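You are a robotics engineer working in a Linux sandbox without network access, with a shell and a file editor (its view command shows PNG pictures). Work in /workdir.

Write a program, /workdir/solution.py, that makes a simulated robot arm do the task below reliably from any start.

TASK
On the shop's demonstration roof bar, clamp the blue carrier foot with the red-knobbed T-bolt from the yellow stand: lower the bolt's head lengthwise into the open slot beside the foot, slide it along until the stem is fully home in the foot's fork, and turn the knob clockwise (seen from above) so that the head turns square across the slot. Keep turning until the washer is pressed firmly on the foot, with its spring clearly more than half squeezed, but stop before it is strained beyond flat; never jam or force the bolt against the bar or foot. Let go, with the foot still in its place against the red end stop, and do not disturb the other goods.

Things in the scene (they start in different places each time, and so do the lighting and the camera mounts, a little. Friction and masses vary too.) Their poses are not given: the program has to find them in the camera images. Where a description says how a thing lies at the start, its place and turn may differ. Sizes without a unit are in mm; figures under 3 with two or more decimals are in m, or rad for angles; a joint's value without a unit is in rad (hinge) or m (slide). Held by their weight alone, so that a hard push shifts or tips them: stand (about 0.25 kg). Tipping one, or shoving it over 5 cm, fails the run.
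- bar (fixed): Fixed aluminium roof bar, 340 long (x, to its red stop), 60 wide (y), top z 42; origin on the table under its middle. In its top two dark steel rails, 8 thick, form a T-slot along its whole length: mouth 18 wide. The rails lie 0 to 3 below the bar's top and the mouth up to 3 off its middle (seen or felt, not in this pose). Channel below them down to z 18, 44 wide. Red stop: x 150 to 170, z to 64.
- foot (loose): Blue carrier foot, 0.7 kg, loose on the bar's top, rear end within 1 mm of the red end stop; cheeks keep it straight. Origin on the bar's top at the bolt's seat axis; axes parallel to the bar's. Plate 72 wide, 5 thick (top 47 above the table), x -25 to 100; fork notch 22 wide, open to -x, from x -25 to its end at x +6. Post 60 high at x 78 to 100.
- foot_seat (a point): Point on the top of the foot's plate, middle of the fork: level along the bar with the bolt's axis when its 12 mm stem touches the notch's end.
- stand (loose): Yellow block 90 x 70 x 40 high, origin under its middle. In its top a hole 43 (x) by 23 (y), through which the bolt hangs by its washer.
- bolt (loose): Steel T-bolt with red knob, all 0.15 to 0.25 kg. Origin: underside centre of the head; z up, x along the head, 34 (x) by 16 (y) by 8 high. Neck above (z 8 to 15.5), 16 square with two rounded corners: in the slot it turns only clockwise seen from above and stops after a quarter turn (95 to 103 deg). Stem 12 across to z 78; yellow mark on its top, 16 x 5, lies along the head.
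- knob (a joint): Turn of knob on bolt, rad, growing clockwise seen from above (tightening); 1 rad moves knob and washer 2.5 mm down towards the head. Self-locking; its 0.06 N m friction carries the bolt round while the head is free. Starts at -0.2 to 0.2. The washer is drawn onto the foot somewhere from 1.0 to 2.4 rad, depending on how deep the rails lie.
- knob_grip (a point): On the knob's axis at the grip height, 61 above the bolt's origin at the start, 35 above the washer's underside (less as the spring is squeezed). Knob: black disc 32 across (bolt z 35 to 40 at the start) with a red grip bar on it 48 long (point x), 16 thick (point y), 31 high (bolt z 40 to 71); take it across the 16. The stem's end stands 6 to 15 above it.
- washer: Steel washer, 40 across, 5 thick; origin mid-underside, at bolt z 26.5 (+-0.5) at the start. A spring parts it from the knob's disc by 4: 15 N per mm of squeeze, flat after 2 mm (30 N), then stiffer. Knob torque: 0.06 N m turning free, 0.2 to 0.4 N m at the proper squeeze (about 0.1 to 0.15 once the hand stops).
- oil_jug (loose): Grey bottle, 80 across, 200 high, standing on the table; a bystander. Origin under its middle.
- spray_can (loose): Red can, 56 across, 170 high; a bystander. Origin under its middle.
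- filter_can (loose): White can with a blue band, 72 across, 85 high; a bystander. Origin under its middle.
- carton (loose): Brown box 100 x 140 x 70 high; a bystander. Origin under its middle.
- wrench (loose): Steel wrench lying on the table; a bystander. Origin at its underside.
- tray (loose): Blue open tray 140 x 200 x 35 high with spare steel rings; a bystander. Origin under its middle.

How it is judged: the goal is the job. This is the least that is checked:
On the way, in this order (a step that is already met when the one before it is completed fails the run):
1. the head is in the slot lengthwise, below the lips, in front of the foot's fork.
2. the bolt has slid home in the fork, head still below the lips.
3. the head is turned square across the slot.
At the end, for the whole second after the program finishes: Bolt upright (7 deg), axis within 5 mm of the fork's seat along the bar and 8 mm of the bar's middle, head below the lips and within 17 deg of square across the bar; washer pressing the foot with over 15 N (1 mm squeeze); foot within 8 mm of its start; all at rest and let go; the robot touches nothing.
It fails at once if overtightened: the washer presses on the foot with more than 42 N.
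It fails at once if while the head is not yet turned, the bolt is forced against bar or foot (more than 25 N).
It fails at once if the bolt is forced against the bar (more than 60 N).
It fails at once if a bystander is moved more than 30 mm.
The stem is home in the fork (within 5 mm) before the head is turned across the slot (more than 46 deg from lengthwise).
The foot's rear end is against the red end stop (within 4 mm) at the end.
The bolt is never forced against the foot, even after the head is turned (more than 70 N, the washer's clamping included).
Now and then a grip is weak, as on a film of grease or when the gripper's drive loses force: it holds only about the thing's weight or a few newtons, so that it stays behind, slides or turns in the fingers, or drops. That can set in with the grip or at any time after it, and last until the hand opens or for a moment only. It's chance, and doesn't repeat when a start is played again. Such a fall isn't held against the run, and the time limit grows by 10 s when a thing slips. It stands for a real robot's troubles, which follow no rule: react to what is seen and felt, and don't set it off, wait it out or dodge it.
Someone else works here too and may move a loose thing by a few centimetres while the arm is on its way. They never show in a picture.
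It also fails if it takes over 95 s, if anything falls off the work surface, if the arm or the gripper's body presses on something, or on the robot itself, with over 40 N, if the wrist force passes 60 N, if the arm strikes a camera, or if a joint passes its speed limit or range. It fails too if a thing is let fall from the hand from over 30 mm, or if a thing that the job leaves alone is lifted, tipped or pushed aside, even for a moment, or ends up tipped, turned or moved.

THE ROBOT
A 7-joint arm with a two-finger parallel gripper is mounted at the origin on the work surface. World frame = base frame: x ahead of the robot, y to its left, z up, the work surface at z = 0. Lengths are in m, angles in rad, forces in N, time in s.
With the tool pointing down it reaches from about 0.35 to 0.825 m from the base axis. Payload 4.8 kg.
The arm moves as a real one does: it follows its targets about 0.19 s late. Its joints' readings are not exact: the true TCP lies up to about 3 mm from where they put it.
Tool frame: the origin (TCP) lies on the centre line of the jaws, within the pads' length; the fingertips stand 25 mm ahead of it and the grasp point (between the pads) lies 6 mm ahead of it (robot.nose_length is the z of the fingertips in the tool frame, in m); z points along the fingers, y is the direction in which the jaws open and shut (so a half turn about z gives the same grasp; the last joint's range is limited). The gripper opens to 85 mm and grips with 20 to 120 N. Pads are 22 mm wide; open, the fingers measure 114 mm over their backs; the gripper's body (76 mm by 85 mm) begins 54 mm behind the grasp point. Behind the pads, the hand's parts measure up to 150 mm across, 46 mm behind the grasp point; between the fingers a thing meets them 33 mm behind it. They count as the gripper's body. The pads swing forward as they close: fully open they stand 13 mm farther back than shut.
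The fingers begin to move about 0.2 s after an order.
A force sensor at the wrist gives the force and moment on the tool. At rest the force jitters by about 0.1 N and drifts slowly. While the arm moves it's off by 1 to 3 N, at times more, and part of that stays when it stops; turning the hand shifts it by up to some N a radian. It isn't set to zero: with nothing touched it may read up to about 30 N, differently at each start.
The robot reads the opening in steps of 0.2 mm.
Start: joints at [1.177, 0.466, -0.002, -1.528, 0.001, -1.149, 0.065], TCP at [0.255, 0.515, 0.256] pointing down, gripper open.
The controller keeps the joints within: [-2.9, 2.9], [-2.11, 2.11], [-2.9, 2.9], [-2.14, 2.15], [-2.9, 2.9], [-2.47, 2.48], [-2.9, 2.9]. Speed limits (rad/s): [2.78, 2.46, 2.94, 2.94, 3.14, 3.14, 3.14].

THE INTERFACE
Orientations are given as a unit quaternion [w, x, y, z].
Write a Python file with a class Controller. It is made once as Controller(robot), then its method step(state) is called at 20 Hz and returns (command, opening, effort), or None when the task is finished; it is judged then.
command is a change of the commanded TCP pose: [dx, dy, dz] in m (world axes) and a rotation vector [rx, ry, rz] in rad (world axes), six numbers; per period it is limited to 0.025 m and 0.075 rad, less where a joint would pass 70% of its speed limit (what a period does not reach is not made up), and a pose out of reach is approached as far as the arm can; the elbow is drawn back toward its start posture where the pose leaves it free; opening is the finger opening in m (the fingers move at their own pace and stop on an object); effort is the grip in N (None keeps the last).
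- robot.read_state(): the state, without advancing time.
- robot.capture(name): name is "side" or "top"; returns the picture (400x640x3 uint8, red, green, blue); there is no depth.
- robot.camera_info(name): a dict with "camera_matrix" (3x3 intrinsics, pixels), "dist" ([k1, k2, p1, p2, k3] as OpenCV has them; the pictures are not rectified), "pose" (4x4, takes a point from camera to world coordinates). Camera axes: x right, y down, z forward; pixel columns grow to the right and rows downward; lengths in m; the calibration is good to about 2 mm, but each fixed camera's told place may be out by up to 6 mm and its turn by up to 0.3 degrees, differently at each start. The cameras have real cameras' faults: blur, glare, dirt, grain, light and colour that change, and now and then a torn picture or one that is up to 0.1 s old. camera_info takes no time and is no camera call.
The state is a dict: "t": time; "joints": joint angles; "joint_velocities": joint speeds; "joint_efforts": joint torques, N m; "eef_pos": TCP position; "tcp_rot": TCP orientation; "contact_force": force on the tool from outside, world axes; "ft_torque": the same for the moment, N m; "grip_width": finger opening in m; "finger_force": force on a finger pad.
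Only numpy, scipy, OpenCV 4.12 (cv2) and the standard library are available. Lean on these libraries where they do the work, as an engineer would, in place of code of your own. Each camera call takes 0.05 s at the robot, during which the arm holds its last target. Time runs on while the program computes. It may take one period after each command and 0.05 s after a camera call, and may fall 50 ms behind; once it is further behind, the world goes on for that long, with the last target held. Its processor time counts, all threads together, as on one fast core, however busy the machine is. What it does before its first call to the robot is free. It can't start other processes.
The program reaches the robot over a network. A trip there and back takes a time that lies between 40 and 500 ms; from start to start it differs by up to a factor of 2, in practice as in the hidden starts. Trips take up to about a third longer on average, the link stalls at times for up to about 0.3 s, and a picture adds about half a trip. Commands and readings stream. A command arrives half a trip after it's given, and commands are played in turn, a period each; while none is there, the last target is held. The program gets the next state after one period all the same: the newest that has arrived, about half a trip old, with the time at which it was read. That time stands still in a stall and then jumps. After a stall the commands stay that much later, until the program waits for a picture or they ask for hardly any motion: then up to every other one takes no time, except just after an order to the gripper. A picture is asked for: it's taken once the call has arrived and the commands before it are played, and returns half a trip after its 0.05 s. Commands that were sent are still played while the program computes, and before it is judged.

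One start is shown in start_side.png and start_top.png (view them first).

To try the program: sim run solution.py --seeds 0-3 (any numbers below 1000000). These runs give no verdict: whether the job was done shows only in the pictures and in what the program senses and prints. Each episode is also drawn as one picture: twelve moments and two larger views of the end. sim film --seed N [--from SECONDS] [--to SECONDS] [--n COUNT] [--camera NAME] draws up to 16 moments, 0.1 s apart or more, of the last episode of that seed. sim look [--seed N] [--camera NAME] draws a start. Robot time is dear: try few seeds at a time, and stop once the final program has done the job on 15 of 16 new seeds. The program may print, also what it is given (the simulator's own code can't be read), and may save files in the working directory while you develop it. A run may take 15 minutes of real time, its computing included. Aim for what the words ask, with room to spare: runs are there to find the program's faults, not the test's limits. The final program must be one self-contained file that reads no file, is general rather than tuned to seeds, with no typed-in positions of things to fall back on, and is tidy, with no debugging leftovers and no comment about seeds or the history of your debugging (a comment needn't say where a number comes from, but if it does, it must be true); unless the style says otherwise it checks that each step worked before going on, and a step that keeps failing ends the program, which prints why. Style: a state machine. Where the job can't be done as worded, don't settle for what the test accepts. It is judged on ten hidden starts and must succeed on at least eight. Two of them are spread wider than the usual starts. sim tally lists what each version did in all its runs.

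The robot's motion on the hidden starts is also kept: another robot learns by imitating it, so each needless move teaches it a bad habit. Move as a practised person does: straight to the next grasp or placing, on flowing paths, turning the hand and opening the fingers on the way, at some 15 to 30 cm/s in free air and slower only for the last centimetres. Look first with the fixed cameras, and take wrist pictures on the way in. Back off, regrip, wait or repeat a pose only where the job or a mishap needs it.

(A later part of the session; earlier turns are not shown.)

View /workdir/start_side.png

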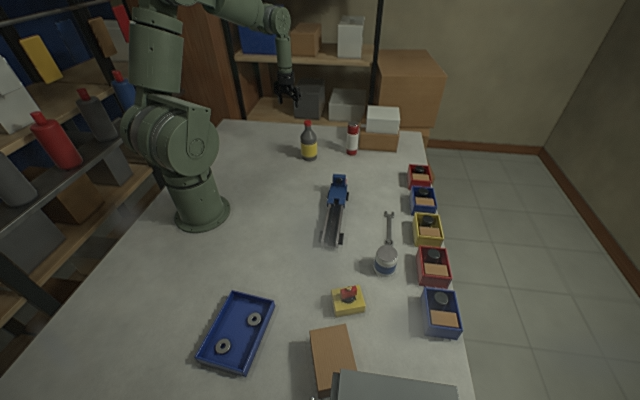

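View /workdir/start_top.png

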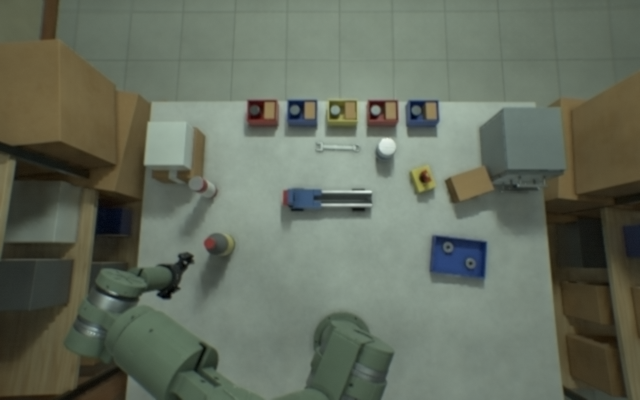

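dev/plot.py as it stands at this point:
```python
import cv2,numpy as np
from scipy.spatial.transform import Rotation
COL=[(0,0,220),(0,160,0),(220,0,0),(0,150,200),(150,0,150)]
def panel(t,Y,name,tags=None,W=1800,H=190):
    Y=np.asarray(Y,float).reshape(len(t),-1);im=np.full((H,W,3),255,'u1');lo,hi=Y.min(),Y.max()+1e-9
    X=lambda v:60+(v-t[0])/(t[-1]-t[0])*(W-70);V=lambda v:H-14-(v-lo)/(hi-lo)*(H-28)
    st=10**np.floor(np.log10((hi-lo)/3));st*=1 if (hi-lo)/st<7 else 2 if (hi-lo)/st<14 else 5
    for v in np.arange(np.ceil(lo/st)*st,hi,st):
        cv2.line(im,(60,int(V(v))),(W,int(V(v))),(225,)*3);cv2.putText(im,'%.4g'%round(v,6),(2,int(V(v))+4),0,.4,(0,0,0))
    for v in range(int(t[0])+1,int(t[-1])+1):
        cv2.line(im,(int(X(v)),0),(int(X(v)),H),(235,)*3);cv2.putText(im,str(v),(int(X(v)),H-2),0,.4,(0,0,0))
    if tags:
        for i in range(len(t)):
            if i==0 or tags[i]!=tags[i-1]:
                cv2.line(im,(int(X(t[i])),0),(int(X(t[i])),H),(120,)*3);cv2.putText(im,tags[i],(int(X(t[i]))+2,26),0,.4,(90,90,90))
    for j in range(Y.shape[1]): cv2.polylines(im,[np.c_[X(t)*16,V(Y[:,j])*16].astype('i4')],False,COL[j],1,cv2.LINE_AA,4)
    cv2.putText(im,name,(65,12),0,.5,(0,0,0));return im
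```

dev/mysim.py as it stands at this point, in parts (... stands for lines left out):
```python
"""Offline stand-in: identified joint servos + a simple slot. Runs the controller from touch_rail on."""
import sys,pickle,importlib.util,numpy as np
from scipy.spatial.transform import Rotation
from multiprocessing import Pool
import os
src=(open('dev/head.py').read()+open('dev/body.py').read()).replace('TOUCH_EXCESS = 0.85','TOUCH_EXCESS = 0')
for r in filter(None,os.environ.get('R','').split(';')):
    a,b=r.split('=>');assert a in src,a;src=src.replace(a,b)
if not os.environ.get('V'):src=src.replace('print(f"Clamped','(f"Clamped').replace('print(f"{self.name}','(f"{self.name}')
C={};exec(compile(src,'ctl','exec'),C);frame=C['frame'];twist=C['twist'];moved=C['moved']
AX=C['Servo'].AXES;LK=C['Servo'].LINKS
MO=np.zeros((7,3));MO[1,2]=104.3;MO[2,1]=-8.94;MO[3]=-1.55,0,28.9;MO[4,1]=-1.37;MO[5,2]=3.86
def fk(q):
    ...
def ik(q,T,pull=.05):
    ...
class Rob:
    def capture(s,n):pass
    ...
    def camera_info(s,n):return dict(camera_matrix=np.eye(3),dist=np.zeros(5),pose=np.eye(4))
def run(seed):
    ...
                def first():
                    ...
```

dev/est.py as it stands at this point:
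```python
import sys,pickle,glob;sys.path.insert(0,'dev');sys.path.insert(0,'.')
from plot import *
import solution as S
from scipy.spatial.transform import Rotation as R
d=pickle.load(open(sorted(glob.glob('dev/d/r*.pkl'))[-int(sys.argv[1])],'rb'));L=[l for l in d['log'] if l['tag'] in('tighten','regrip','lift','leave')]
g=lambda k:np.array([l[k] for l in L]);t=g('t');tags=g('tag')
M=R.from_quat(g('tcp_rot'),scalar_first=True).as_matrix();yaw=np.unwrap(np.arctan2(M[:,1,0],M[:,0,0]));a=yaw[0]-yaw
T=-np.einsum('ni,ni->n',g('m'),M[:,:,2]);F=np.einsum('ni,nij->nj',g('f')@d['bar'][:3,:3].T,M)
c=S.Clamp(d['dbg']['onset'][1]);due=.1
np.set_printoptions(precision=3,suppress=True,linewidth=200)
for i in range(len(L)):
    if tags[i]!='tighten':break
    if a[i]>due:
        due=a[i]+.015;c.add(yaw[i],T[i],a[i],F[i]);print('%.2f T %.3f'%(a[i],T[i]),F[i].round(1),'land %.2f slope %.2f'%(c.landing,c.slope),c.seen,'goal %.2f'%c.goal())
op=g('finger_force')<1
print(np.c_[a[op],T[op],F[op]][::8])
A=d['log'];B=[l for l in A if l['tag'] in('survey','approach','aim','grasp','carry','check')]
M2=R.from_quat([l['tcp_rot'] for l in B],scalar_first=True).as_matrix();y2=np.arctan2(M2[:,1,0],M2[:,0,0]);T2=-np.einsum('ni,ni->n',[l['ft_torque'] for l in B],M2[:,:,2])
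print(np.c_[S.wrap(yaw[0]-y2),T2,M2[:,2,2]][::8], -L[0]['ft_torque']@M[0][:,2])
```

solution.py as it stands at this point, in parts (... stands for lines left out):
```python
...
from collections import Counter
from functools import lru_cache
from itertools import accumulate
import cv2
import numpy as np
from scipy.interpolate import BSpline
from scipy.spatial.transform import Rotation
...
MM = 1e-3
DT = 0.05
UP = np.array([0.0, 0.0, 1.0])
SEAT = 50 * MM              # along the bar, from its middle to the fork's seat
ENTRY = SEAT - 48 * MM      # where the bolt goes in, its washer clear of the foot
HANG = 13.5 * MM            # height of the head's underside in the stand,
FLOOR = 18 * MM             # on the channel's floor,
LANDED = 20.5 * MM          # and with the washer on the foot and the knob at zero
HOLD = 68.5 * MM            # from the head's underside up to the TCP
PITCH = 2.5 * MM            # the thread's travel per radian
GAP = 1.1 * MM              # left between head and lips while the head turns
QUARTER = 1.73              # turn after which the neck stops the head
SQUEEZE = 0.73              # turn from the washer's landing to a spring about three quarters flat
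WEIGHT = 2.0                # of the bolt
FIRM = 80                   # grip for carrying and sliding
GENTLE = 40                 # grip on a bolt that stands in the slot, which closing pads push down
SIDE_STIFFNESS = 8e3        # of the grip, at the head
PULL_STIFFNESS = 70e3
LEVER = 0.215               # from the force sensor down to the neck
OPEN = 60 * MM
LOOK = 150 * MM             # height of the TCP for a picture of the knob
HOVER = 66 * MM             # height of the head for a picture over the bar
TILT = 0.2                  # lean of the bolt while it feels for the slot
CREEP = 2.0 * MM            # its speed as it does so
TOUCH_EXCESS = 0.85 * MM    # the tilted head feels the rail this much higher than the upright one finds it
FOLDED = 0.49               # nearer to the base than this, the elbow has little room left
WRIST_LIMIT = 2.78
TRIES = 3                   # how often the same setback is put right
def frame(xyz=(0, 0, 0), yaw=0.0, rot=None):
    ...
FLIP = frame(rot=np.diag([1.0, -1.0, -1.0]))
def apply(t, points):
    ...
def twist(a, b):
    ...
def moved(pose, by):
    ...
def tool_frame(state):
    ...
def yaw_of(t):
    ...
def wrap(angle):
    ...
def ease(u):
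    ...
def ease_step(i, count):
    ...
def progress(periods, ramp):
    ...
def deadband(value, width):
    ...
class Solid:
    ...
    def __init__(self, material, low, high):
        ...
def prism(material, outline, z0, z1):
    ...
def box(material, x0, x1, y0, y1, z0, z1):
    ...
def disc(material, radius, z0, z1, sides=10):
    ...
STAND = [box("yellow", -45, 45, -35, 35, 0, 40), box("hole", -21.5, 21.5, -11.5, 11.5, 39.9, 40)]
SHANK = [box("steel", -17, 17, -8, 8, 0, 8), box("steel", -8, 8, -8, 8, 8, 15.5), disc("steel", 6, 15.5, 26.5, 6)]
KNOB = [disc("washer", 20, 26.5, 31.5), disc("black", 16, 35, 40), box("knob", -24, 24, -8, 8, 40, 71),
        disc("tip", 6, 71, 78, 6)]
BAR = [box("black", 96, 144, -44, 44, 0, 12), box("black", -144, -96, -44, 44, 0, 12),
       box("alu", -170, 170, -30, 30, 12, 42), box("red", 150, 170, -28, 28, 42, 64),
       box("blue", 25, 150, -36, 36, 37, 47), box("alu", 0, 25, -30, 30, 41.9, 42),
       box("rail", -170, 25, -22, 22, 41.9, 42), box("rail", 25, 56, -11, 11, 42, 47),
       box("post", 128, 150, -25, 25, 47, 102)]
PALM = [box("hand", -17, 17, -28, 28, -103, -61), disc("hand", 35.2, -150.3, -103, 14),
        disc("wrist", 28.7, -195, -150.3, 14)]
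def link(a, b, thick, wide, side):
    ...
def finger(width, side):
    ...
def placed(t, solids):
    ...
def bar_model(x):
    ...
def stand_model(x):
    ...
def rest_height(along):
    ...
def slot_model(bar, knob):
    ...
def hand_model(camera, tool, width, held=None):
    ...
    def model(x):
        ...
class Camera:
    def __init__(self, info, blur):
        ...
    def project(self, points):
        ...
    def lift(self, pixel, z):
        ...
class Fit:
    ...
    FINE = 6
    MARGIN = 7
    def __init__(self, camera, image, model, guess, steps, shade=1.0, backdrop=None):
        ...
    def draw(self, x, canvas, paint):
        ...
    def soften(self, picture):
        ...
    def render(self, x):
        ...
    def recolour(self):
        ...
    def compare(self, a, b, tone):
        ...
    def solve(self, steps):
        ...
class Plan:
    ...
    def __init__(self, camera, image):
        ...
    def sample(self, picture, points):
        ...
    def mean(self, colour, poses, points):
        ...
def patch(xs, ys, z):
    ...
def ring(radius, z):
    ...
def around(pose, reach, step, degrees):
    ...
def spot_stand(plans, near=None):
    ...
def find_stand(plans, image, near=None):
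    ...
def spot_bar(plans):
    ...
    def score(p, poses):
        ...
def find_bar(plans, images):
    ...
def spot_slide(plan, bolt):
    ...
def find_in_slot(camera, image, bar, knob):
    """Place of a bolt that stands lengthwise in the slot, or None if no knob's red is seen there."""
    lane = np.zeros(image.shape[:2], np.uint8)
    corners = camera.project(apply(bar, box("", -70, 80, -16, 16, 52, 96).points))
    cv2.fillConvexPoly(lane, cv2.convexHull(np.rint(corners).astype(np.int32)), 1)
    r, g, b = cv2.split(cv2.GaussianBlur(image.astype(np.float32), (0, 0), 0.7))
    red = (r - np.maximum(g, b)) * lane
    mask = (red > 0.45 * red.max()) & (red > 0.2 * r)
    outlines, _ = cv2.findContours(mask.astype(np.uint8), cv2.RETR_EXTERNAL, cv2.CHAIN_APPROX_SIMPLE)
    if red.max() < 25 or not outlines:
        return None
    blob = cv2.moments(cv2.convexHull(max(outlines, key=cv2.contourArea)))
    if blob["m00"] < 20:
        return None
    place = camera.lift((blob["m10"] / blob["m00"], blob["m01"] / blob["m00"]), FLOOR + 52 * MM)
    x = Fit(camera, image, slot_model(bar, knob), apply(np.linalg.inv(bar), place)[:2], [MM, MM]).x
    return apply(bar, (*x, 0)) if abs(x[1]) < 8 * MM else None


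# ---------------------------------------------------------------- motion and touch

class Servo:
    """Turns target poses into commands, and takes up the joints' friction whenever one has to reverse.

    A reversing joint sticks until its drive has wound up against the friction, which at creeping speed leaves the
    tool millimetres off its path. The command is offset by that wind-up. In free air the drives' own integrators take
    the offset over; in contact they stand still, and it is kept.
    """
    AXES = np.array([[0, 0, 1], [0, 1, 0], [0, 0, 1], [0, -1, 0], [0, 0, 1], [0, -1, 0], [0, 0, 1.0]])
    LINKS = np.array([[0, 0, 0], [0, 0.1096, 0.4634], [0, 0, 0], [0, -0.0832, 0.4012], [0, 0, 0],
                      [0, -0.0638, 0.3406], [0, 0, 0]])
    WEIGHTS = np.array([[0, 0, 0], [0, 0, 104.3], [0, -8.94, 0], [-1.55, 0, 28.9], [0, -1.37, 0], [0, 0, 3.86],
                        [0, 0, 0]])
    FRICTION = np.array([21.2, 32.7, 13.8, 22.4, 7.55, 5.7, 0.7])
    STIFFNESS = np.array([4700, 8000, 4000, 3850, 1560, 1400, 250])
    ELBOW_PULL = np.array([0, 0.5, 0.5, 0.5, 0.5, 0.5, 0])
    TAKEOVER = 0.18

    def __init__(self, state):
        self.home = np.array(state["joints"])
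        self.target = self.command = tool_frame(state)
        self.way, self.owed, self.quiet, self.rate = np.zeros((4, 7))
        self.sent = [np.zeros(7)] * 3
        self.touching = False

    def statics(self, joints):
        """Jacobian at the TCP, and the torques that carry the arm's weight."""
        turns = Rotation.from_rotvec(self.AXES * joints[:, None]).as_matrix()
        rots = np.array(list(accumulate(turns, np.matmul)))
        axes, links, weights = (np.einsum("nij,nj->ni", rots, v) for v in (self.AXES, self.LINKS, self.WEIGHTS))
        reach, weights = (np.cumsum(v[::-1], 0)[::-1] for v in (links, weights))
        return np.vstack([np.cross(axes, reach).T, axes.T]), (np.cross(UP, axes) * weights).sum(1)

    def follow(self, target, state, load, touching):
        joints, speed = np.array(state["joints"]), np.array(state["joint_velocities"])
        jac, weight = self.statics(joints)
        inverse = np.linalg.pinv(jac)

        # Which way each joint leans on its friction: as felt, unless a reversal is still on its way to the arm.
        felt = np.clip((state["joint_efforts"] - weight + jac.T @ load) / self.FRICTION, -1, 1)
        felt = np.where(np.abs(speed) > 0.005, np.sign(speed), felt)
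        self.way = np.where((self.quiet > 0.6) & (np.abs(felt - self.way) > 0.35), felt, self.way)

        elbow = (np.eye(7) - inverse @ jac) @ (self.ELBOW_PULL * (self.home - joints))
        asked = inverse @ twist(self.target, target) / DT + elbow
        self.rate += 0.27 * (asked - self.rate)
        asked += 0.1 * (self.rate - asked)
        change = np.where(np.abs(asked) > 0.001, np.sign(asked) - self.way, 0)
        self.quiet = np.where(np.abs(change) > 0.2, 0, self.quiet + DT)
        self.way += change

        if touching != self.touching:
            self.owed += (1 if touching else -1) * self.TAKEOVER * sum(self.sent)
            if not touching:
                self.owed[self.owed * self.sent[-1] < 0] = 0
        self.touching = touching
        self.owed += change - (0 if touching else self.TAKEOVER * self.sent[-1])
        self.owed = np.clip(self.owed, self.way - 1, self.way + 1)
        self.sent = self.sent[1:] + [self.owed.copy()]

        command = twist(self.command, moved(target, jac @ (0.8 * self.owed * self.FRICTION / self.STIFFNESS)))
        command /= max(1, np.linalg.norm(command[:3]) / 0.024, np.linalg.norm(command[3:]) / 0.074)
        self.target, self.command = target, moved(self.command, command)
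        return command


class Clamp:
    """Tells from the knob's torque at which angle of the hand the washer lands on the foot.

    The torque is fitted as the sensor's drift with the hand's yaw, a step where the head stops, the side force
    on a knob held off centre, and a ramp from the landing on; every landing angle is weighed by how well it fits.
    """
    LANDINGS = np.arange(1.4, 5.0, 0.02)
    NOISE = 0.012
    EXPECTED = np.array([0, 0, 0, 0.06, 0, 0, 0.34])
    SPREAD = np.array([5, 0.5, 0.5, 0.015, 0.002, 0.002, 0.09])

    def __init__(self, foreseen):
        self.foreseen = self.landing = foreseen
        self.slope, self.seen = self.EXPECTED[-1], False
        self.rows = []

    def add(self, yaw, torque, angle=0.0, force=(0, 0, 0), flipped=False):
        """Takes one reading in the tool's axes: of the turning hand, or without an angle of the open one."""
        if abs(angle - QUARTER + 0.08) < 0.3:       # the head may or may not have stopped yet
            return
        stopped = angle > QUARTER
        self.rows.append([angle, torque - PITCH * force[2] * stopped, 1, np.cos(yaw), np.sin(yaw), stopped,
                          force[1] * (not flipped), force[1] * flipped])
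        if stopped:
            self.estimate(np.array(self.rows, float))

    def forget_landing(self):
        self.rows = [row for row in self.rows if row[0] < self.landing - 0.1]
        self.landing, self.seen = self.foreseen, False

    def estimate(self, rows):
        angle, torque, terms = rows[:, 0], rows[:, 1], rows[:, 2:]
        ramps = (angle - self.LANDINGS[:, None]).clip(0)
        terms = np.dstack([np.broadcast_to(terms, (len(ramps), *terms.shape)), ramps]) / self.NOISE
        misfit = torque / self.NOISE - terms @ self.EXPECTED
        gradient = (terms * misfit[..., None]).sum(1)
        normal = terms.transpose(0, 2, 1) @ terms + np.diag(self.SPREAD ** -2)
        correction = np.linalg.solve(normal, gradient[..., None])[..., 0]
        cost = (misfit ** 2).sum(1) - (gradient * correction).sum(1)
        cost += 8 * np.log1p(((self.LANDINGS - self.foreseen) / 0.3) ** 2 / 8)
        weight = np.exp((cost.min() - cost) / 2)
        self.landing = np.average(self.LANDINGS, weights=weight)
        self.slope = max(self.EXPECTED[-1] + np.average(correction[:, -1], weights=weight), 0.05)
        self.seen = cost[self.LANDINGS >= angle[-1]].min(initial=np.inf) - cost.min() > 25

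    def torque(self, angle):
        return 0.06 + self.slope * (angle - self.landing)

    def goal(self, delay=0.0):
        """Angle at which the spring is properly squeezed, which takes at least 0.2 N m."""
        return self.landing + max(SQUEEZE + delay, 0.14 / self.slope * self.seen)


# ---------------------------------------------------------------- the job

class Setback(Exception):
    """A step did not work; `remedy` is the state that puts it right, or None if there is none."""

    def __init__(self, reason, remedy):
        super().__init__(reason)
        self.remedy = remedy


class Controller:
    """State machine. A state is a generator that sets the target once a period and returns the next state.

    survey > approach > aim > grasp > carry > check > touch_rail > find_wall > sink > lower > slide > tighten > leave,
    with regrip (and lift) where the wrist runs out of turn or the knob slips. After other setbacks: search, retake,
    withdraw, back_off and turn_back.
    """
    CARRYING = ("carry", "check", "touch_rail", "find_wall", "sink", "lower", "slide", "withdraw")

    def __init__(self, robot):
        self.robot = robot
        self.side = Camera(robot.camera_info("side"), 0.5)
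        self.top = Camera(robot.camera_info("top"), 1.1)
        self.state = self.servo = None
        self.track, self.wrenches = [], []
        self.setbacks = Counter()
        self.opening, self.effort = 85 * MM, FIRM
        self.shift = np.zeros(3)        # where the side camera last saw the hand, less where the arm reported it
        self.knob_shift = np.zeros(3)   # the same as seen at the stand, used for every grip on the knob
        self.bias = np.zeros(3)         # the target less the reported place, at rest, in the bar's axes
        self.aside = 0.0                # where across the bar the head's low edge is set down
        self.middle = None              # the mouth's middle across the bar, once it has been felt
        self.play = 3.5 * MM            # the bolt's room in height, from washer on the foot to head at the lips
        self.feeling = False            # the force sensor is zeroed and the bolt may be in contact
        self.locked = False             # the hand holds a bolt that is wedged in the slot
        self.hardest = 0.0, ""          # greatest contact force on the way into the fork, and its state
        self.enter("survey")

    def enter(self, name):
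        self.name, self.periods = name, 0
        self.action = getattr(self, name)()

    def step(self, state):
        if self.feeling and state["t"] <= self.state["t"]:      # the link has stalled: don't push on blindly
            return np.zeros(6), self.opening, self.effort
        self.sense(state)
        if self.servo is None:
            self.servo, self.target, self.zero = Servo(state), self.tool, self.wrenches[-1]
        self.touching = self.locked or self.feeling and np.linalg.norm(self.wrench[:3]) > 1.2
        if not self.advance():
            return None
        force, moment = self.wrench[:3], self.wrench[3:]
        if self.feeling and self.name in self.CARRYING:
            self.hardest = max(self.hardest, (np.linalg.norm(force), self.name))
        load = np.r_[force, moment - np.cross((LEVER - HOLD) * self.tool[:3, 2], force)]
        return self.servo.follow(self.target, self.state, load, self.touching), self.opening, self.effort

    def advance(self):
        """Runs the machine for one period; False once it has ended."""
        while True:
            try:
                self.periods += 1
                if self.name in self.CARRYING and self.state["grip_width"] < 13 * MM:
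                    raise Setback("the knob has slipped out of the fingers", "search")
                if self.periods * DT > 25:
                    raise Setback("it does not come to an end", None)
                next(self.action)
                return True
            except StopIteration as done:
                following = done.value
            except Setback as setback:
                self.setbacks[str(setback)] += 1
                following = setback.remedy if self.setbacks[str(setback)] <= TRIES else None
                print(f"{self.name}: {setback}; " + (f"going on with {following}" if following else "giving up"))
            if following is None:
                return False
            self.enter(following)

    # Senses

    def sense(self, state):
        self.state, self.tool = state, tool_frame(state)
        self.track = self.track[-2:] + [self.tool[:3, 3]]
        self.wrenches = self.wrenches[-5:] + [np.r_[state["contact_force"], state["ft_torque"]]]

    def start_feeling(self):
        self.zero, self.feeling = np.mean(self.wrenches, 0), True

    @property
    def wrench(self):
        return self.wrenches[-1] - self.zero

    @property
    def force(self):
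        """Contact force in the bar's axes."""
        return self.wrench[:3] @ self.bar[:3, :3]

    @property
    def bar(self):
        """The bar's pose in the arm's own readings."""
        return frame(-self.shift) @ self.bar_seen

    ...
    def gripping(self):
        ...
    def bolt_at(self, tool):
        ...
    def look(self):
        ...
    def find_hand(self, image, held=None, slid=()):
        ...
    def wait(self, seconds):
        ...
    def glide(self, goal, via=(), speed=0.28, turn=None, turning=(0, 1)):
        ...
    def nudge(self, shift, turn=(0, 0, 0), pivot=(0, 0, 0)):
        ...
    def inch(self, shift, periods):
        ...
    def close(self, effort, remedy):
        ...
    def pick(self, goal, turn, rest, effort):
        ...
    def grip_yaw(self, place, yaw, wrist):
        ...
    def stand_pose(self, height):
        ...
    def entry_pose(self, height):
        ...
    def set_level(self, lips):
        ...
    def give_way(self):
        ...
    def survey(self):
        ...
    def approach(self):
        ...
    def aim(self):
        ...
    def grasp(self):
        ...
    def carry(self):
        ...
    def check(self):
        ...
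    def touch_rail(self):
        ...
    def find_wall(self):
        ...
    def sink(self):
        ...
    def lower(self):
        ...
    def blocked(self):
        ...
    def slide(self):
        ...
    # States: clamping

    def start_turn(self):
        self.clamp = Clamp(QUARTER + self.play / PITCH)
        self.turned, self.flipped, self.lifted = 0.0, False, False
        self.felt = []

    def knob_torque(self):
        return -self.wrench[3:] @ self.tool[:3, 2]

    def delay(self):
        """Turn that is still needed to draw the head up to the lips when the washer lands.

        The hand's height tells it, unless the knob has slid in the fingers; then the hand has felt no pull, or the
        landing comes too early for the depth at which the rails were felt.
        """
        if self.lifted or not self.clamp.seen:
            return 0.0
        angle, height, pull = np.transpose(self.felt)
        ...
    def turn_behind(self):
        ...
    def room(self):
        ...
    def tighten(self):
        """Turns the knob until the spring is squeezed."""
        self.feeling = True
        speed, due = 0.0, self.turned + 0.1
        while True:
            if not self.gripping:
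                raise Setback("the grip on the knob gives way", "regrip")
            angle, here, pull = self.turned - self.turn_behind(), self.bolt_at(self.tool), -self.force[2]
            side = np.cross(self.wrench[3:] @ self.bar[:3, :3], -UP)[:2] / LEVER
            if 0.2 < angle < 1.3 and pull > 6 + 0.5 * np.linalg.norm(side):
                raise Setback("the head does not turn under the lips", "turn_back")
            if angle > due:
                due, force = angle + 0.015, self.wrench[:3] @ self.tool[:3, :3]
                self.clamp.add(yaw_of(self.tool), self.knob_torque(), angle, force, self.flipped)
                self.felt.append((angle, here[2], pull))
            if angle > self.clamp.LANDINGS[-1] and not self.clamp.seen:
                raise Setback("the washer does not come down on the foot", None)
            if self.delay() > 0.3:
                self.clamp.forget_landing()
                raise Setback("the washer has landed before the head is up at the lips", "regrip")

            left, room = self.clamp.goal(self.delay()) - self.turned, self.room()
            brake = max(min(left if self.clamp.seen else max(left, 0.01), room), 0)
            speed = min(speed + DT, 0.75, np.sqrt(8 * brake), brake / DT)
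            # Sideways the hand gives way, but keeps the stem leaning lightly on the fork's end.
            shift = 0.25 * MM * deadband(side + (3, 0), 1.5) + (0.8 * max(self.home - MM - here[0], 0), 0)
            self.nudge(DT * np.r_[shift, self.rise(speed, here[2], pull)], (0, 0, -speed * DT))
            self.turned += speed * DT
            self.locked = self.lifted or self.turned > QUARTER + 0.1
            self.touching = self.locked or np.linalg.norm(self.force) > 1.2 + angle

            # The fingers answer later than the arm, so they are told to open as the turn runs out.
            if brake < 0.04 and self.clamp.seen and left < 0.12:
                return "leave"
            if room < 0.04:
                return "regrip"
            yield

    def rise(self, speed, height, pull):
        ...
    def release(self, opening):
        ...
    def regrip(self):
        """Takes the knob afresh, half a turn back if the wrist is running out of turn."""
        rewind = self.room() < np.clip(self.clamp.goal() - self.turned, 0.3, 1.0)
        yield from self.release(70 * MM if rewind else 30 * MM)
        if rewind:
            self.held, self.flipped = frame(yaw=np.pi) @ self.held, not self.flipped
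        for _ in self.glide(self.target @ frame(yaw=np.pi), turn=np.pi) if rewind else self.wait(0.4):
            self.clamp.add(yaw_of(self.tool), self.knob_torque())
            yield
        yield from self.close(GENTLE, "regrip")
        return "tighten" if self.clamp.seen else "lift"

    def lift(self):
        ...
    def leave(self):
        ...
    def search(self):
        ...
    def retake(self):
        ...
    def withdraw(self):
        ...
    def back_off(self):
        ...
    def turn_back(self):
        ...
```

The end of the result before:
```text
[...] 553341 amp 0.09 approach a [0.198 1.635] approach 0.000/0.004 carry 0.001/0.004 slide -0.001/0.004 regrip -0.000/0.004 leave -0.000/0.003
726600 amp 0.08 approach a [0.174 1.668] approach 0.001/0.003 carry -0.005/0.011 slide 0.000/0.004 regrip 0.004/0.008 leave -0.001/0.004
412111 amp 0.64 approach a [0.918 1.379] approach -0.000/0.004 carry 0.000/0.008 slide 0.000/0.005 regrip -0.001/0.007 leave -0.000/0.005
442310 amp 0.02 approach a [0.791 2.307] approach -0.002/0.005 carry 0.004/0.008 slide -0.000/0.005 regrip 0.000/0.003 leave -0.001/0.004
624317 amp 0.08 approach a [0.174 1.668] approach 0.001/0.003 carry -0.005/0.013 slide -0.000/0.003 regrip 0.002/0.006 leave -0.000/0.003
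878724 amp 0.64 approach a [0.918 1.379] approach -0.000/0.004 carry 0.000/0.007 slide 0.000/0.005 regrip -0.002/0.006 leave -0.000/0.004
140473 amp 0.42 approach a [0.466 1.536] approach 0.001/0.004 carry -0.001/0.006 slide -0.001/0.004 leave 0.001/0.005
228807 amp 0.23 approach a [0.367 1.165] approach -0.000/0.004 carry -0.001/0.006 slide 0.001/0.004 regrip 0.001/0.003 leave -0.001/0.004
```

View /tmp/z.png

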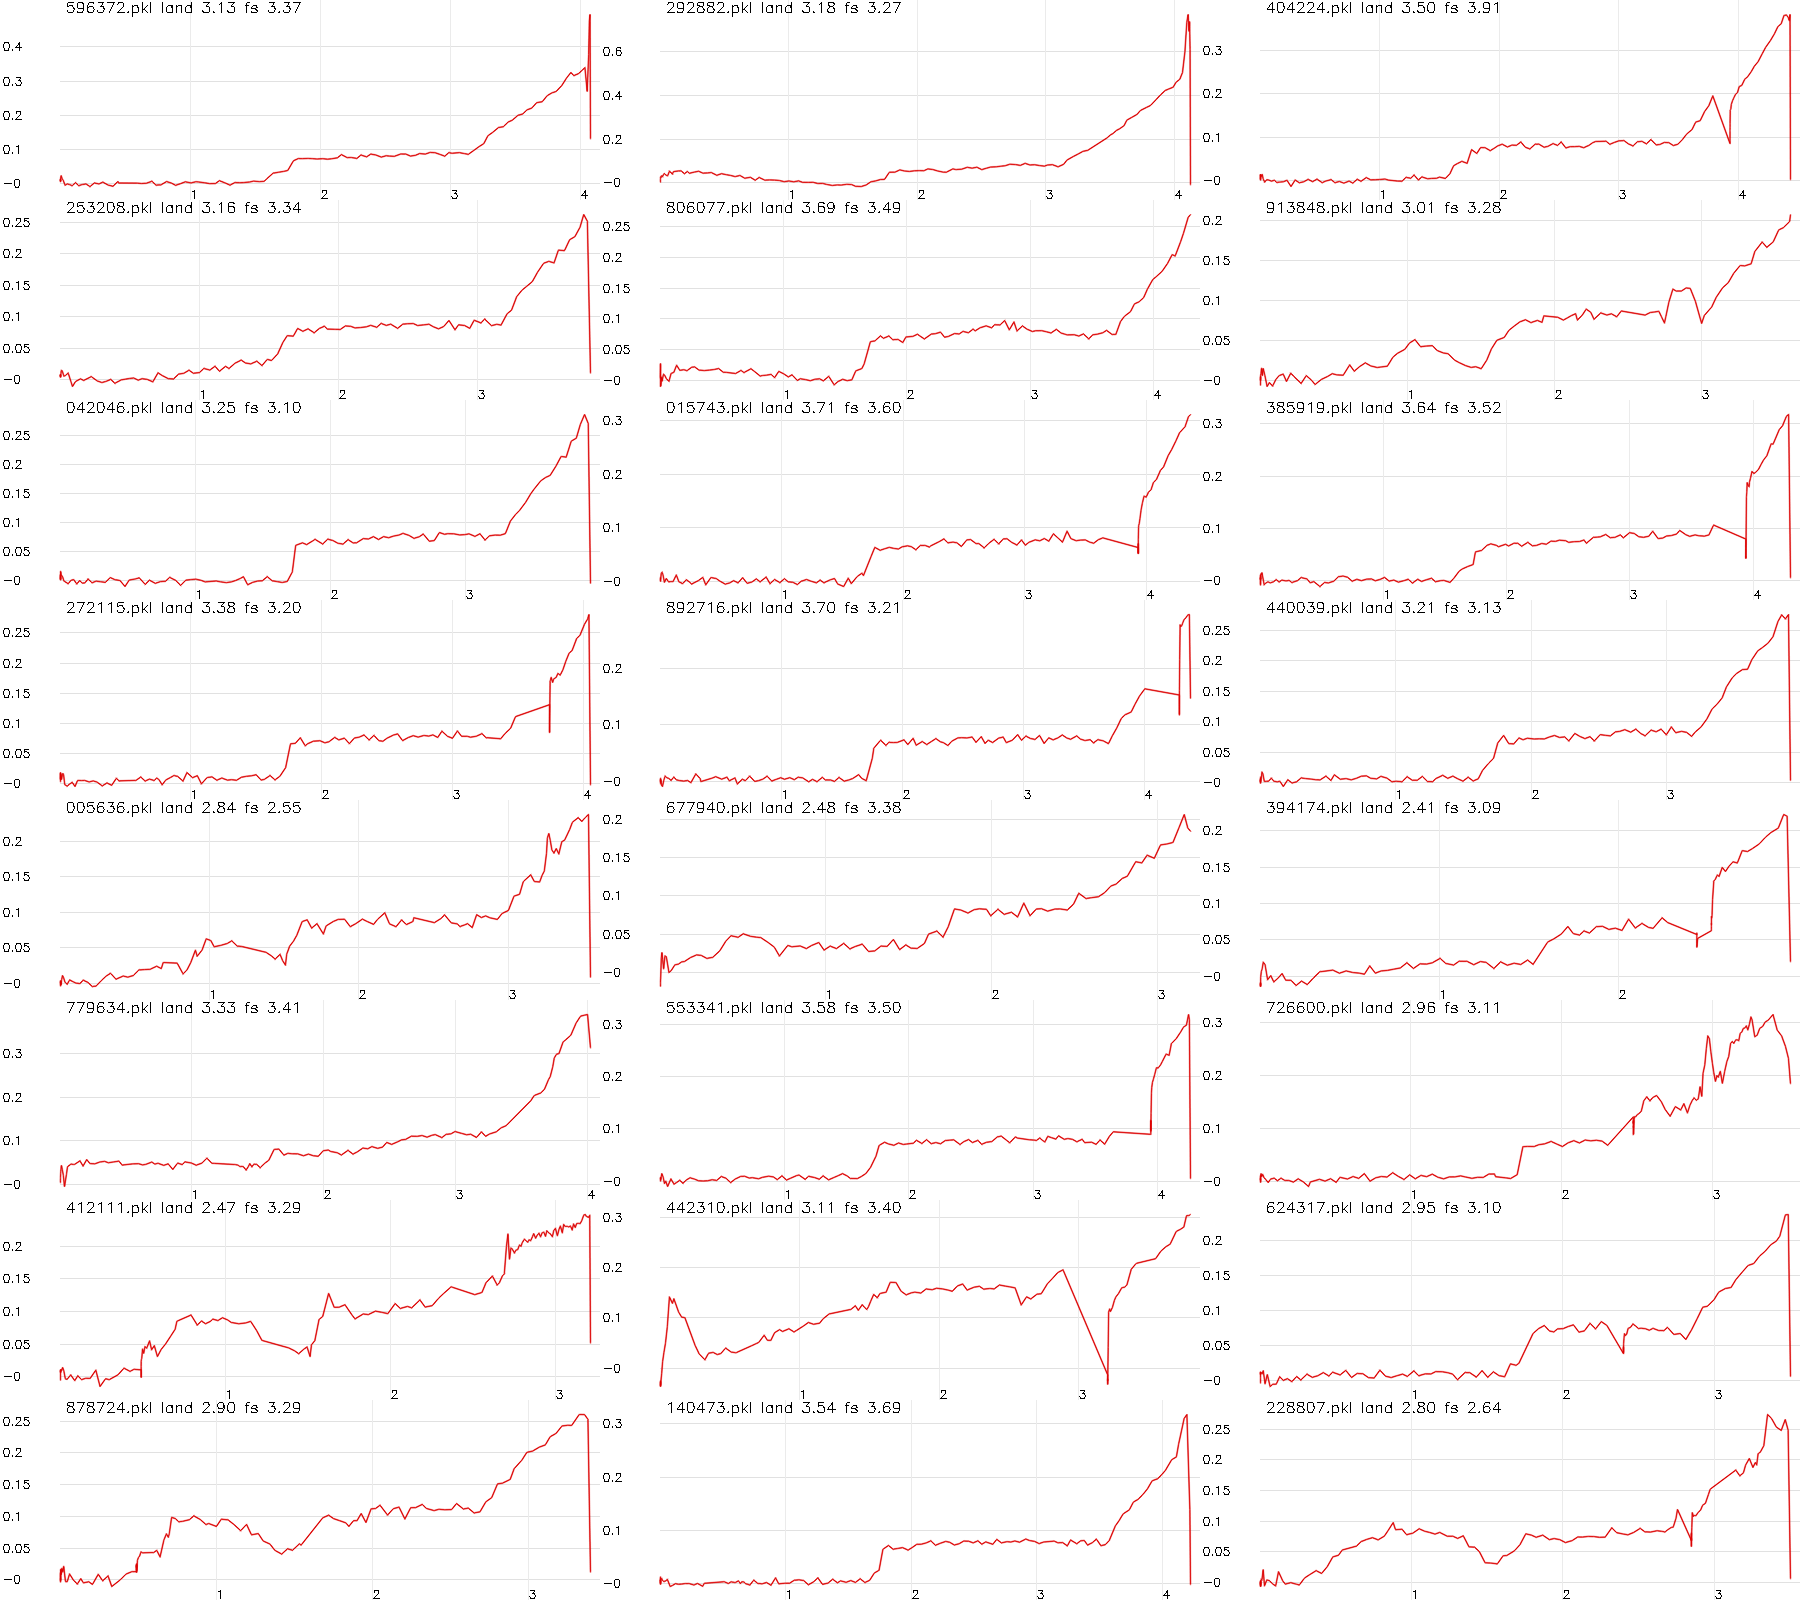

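```bash
cd /workdir; export OMP_NUM_THREADS=1; cp solution.py dev/sol_v27.py; cp dev/body.py dev/body_v27.py; python3 - <<'E'
b=open('dev/body.py').read()
i=b.index('class Clamp:');j=b.index('    def torque(self, angle):')
b=b[:i]+'''class Clamp:
    """Tells from the knob's torque at which angle of the hand the washer lands on the foot.

    The torque is fitted as the sensor's drift with the hand's yaw, a step where the head stops, the side force
    on a knob held off centre, and a ramp from the landing on; every landing angle is weighed by how well it fits.
    """
    LANDINGS = np.arange(1.4, 5.0, 0.02)
    FREE_NOISE, HEAD_NOISE, KNOB_NOISE = 0.008, 0.08, 0.012     # in free air, as the head turns and rubs, and after
    EXPECTED = np.array([0, 0, 0, 0.07, 0, 0, 0.34])
    SPREAD = np.array([5, 0.5, 0.5, 0.015, 0.002, 0.002, 0.09])

    def __init__(self):
        self.normal, self.gradient = np.diag(self.SPREAD ** -2), np.zeros(7)
        self.start(np.inf)

    def start(self, foreseen):
        self.foreseen = self.landing = foreseen
        self.slope, self.seen = self.EXPECTED[-1], False
        self.rows = []

    def add_free(self, yaw, torque):
        """Takes a reading of the upright hand with nothing acting on it, which shows the drift."""
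        terms = np.array([1, np.cos(yaw), np.sin(yaw), 0, 0, 0, 0]) / self.FREE_NOISE
        self.normal += np.outer(terms, terms)
        self.gradient += terms * torque / self.FREE_NOISE

    def add(self, yaw, torque, angle, force, flipped):
        """Takes a reading of the turning hand, in the tool's axes."""
        if abs(angle - QUARTER + 0.08) < 0.3:       # the head may or may not have stopped yet
            return
        stopped = angle > QUARTER
        self.rows.append([angle, torque - PITCH * force[2] * stopped, 1, np.cos(yaw), np.sin(yaw), stopped,
                          force[1] * (not flipped), force[1] * flipped])
        if stopped:
            self.estimate(np.array(self.rows, float))

    def forget_landing(self):
        self.rows = [row for row in self.rows if row[0] < self.landing - 0.1]
        self.landing, self.seen = self.foreseen, False

    def estimate(self, rows):
        angle, torque, terms = rows[:, 0], rows[:, 1], rows[:, 2:]
        noise = np.where(angle > QUARTER, self.KNOB_NOISE, self.HEAD_NOISE)
        ramps = (angle - self.LANDINGS[:, None]).clip(0)
        terms = np.dstack([np.broadcast_to(terms, (len(ramps), *terms.shape)), ramps]) / noise[:, None]
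        misfit = torque / noise - terms @ self.EXPECTED
        gradient = (terms * misfit[..., None]).sum(1) + self.gradient
        normal = terms.transpose(0, 2, 1) @ terms + self.normal
        correction = np.linalg.solve(normal, gradient[..., None])[..., 0]
        cost = (misfit ** 2).sum(1) - (gradient * correction).sum(1)
        cost += 8 * np.log1p(((self.LANDINGS - self.foreseen) / 0.3) ** 2 / 8)
        weight = np.exp((cost.min() - cost) / 2)
        self.landing = np.average(self.LANDINGS, weights=weight)
        self.slope = max(self.EXPECTED[-1] + np.average(correction[:, -1], weights=weight), 0.05)
        self.seen = cost[self.LANDINGS >= angle[-1]].min(initial=np.inf) - cost.min() > 25

'''+b[j:]
b=b.replace("self.clamp = Clamp(QUARTER + self.play / PITCH)","self.clamp.start(QUARTER + self.play / PITCH)")
b=b.replace("        self.setbacks = Counter()\n","        self.setbacks = Counter()\n        self.clamp = Clamp()\n")
b=b.replace('''    def knob_torque(self):
        return -self.wrench[3:] @ self.tool[:3, 2]

''','')
b=b.replace('''    @property
    def bar(self):''','''    @property
    def knob_torque(self):
        """Torque against the hand's clockwise turn, the sensor's drift included."""
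        return -self.wrenches[-1][3:] @ self.tool[:3, 2]

    @property
    def bar(self):''')
b=b.replace("self.knob_torque(), angle","self.knob_torque, angle")
b=b.replace('''        for _ in self.glide(self.target @ frame(yaw=np.pi), turn=np.pi) if rewind else self.wait(0.4):
            self.clamp.add(yaw_of(self.tool), self.knob_torque())
            yield
''','''        yield from self.glide(self.target @ frame(yaw=np.pi), turn=np.pi) if rewind else self.wait(0.4)
''')
b=b.replace('''        if not self.advance():
            return None
''','''        empty = state["grip_width"] > 20 * MM and state["finger_force"] < 1
        if self.tool[2, 2] < -0.9995 and (empty or self.name == "slide" and not self.touching):
            self.clamp.add_free(yaw_of(self.tool), self.knob_torque)
        if not self.advance():
            return None
''')
open('dev/body.py','w').write(b)
E
sh dev/mk
cat > dev/est.py <<'E'
import sys,pickle,glob,os;sys.path.insert(0,'dev');sys.path.insert(0,'.')
from plot import *
import solution as S, sol_v27 as O
from scipy.spatial.transform import Rotation as R
if os.environ.get('N'):S.Clamp.FREE_NOISE,S.Clamp.HEAD_NOISE,S.Clamp.KNOB_NOISE=eval(os.environ['N'])
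out=[]
for fn in sorted(glob.glob('dev/d/r*.pkl'))[-int(sys.argv[1]):]:
    d=pickle.load(open(fn,'rb'));L=d['log'];g=lambda k:np.array([l[k] for l in L]);t=g('t');tags=g('tag')
    if 'leave' not in tags or 'tighten' not in tags:continue
    M=R.from_quat(g('tcp_rot'),scalar_first=True).as_matrix();yaw=np.unwrap(np.arctan2(M[:,1,0],M[:,0,0]));T=-np.einsum('ni,ni->n',g('ft_torque'),M[:,:,2])
    op=(g('finger_force')<1)&(g('grip_width')>.02);f=np.array([l.get('f',[9,9,9]) for l in L]);F=np.einsum('ni,nij->nj',f@d['bar'][:3,:3].T,M)
    i0=np.argmax(tags=='tighten');a=yaw[i0]-yaw;fl=np.zeros(len(L),bool)
    for i in range(i0,len(L)-1):
        if tags[i]!='tighten' and tags[i+1]=='tighten' and a[i+1]<a[i0:i][tags[i0:i]=='tighten'].max(initial=0)-2:a[i+1:]+=np.pi;fl[i+1:]=True
    fs=d['dbg']['onset'][1];n=S.Clamp();n.start(fs);o=O.Clamp(fs);due=.1;tr=[];nofree=os.environ.get('NOAPP')
    for i in range(len(L)):
        if tags[i]=='leave':break
        if M[i,2,2]<-.9995 and(op[i] or tags[i]=='slide' and np.linalg.norm(f[i])<1.2) and not(nofree and tags[i] in('survey','approach')):n.add_free(yaw[i],T[i])
        if tags[i]=='regrip' and op[i]:o.add(yaw[i],T[i])
        if tags[i]=='tighten' and a[i]>due:
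            due=a[i]+.015
            for c in(n,o):c.add(yaw[i],T[i],a[i],F[i],fl[i])
            tr.append((a[i],o.landing,n.landing,o.seen,n.seen,o.slope,n.slope))
    tr=np.array(tr,float);old=n.landing
    for i in np.where((tags=='leave')&op)[0]:n.add_free(yaw[i],T[i])
    n.estimate(np.array(n.rows,float));sa=lambda k:tr[np.argmax(tr[:,k]),0] if tr[:,k].any() else 9
    print(fn[-10:-4],'fs %.2f  post %.2f/%.2f | old %.2f/%.2f min %.2f seen@%.2f | new %.2f/%.2f min %.2f seen@%.2f'%(fs,n.landing,n.slope,tr[-1,1],tr[-1,5],tr[:,1].min(),sa(3),tr[-1,2],tr[-1,6],tr[:,2].min(),sa(4)))
E
python3 dev/est.py 30; echo; NOAPP=1 python3 dev/est.py 30
```

```text
712090 fs 2.29  post 2.29/0.23 | old 2.32/0.23 min 2.29 seen@2.61 | new 2.29/0.23 min 2.29 seen@2.53
249313 fs 2.51  post 2.48/0.20 | old 2.49/0.20 min 2.49 seen@2.83 | new 2.48/0.20 min 2.48 seen@2.75
720438 fs 2.84  post 2.53/0.13 | old 2.55/0.13 min 2.55 seen@3.13 | new 2.52/0.13 min 2.52 seen@2.90
206309 fs 2.89  post 3.17/0.31 | old 3.29/0.39 min 2.65 seen@3.52 | new 3.30/0.36 min 2.89 seen@3.48
817805 fs 4.21  post 3.74/0.34 | old 3.74/0.34 min 3.65 seen@3.95 | new 3.74/0.34 min 3.66 seen@3.87
596372 fs 3.37  post 3.10/0.29 | old 3.13/0.27 min 3.13 seen@3.32 | new 3.11/0.29 min 3.11 seen@3.28
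292882 fs 3.27  post 3.12/0.43 | old 3.18/0.38 min 3.14 seen@3.47 | new 3.15/0.42 min 3.11 seen@3.32
404224 fs 3.91  post 3.49/0.27 | old 3.48/0.27 min 3.39 seen@3.68 | new 3.49/0.27 min 3.37 seen@3.68
253208 fs 3.34  post 3.15/0.31 | old 3.16/0.32 min 3.16 seen@3.32 | new 3.16/0.31 min 3.16 seen@3.32
806077 fs 3.49  post 3.68/0.27 | old 3.68/0.26 min 3.49 seen@3.88 | new 3.67/0.27 min 3.49 seen@3.84
913848 fs 3.28  post 2.99/0.24 | old 3.01/0.25 min 3.01 seen@3.22 | new 3.03/0.24 min 3.03 seen@3.26
042046 fs 3.10  post 3.24/0.31 | old 3.26/0.30 min 3.10 seen@3.44 | new 3.24/0.31 min 3.10 seen@3.44
015743 fs 3.60  post 3.88/0.51 | old 3.88/0.51 min 3.59 seen@4.01 | new 3.88/0.51 min 3.59 seen@4.01
385919 fs 3.52  post 3.78/0.49 | old 3.79/0.49 min 3.52 seen@4.00 | new 3.78/0.49 min 3.52 seen@4.00
272115 fs 3.20  post 3.41/0.23 | old 3.38/0.21 min 3.20 seen@3.80 | new 3.41/0.23 min 3.20 seen@3.80
892716 fs 3.21  post 3.62/0.17 | old 3.62/0.16 min 3.21 seen@3.89 | new 3.62/0.17 min 3.21 seen@3.89
440039 fs 3.13  post 3.20/0.31 | old 3.21/0.30 min 3.13 seen@3.41 | new 3.20/0.31 min 3.13 seen@3.37
005636 fs 2.55  post 2.87/0.25 | old 2.85/0.26 min 2.51 seen@3.07 | new 2.90/0.24 min 2.55 seen@3.10
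677940 fs 3.38  post 2.48/0.16 | old 2.47/0.19 min 2.43 seen@2.87 | new 2.48/0.16 min 2.48 seen@2.87
394174 fs 3.09  post 2.59/0.41 | old 2.58/0.40 min 2.58 seen@2.72 | new 2.59/0.41 min 2.59 seen@2.72
779634 fs 3.41  post 3.30/0.31 | old 3.30/0.32 min 3.30 seen@3.57 | new 3.31/0.31 min 3.31 seen@3.57
553341 fs 3.50  post 3.76/0.49 | old 3.77/0.49 min 3.50 seen@4.00 | new 3.76/0.49 min 3.50 seen@4.00
726600 fs 3.11  post 2.48/0.22 | old 2.47/0.22 min 2.10 seen@2.64 | new 2.48/0.22 min 2.13 seen@2.66
412111 fs 3.29  post 2.51/0.18 | old 2.68/0.22 min 2.54 seen@2.94 | new 2.59/0.18 min 2.59 seen@2.96
442310 fs 3.40  post 3.22/0.75 | old 3.22/0.75 min 2.73 seen@3.30 | new 3.22/0.75 min 2.69 seen@2.88
624317 fs 3.10  post 2.97/0.23 | old 2.95/0.24 min 2.95 seen@3.18 | new 2.97/0.23 min 2.97 seen@3.18
878724 fs 3.29  post 2.90/0.29 | old 2.92/0.30 min 2.92 seen@3.09 | new 2.94/0.28 min 2.94 seen@3.14
140473 fs 3.69  post 3.54/0.31 | old 3.54/0.31 min 3.54 seen@3.68 | new 3.53/0.32 min 3.53 seen@3.68
228807 fs 2.64  post 2.90/0.31 | old 2.94/0.43 min 1.97 seen@3.15 | new 2.90/0.31 min 2.64 seen@3.15

712090 fs 2.29  post 2.29/0.23 | old 2.32/0.23 min 2.29 seen@2.61 | new 2.31/0.24 min 2.29 seen@9.00
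249313 fs 2.51  post 2.48/0.20 | old 2.49/0.20 min 2.49 seen@2.83 | new 2.48/0.20 min 2.48 seen@2.87
720438 fs 2.84  post 2.53/0.13 | old 2.55/0.13 min 2.55 seen@3.13 | new 2.53/0.13 min 2.53 seen@9.00
206309 fs 2.89  post 3.16/0.31 | old 3.29/0.39 min 2.65 seen@3.52 | new 3.30/0.36 min 2.89 seen@3.48
817805 fs 4.21  post 3.74/0.34 | old 3.74/0.34 min 3.65 seen@3.95 | new 3.74/0.34 min 3.66 seen@3.95
596372 fs 3.37  post 3.10/0.29 | old 3.13/0.27 min 3.13 seen@3.32 | new 3.13/0.27 min 3.13 seen@3.37
292882 fs 3.27  post 3.13/0.41 | old 3.18/0.38 min 3.14 seen@3.47 | new 3.18/0.39 min 3.13 seen@3.47
404224 fs 3.91  post 3.49/0.27 | old 3.48/0.27 min 3.39 seen@3.68 | new 3.48/0.27 min 3.37 seen@3.68
253208 fs 3.34  post 3.15/0.31 | old 3.16/0.32 min 3.16 seen@3.32 | new 3.16/0.31 min 3.16 seen@3.35
806077 fs 3.49  post 3.68/0.27 | old 3.68/0.26 min 3.49 seen@3.88 | new 3.67/0.27 min 3.49 seen@3.84
913848 fs 3.28  post 2.99/0.24 | old 3.01/0.25 min 3.01 seen@3.22 | new 3.04/0.24 min 3.04 seen@3.26
042046 fs 3.10  post 3.24/0.31 | old 3.26/0.30 min 3.10 seen@3.44 | new 3.26/0.30 min 3.10 seen@3.44
015743 fs 3.60  post 3.88/0.51 | old 3.88/0.51 min 3.59 seen@4.01 | new 3.88/0.51 min 3.59 seen@4.01
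385919 fs 3.52  post 3.78/0.49 | old 3.79/0.49 min 3.52 seen@4.00 | new 3.78/0.49 min 3.52 seen@4.00
272115 fs 3.20  post 3.41/0.23 | old 3.38/0.21 min 3.20 seen@3.80 | new 3.41/0.23 min 3.20 seen@3.80
892716 fs 3.21  post 3.62/0.17 | old 3.62/0.16 min 3.21 seen@3.89 | new 3.62/0.17 min 3.21 seen@3.89
440039 fs 3.13  post 3.20/0.31 | old 3.21/0.30 min 3.13 seen@3.41 | new 3.21/0.30 min 3.13 seen@3.41
005636 fs 2.55  post 2.87/0.25 | old 2.85/0.26 min 2.51 seen@3.07 | new 2.90/0.24 min 2.55 seen@3.10
677940 fs 3.38  post 2.48/0.16 | old 2.47/0.19 min 2.43 seen@2.87 | new 2.41/0.18 min 2.41 seen@9.00
394174 fs 3.09  post 2.59/0.41 | old 2.58/0.40 min 2.58 seen@2.72 | new 2.59/0.41 min 2.59 seen@2.72
779634 fs 3.41  post 3.30/0.31 | old 3.30/0.32 min 3.30 seen@3.57 | new 3.30/0.32 min 3.29 seen@3.57
553341 fs 3.50  post 3.76/0.49 | old 3.77/0.49 min 3.50 seen@4.00 | new 3.76/0.49 min 3.50 seen@4.00
726600 fs 3.11  post 2.48/0.22 | old 2.47/0.22 min 2.10 seen@2.64 | new 2.48/0.22 min 2.13 seen@2.66
412111 fs 3.29  post 2.51/0.18 | old 2.68/0.22 min 2.54 seen@2.94 | new 2.62/0.18 min 2.62 seen@2.96
442310 fs 3.40  post 3.22/0.75 | old 3.22/0.75 min 2.73 seen@3.30 | new 3.22/0.75 min 2.69 seen@3.30
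624317 fs 3.10  post 2.97/0.23 | old 2.95/0.24 min 2.95 seen@3.18 | new 2.97/0.23 min 2.97 seen@3.18
878724 fs 3.29  post 2.90/0.28 | old 2.92/0.30 min 2.92 seen@3.09 | new 2.94/0.28 min 2.94 seen@3.14
140473 fs 3.69  post 3.54/0.31 | old 3.54/0.31 min 3.54 seen@3.68 | new 3.54/0.31 min 3.54 seen@3.73
228807 fs 2.64  post 2.90/0.31 | old 2.94/0.43 min 1.97 seen@3.15 | new 2.90/0.31 min 2.63 seen@3.15
```

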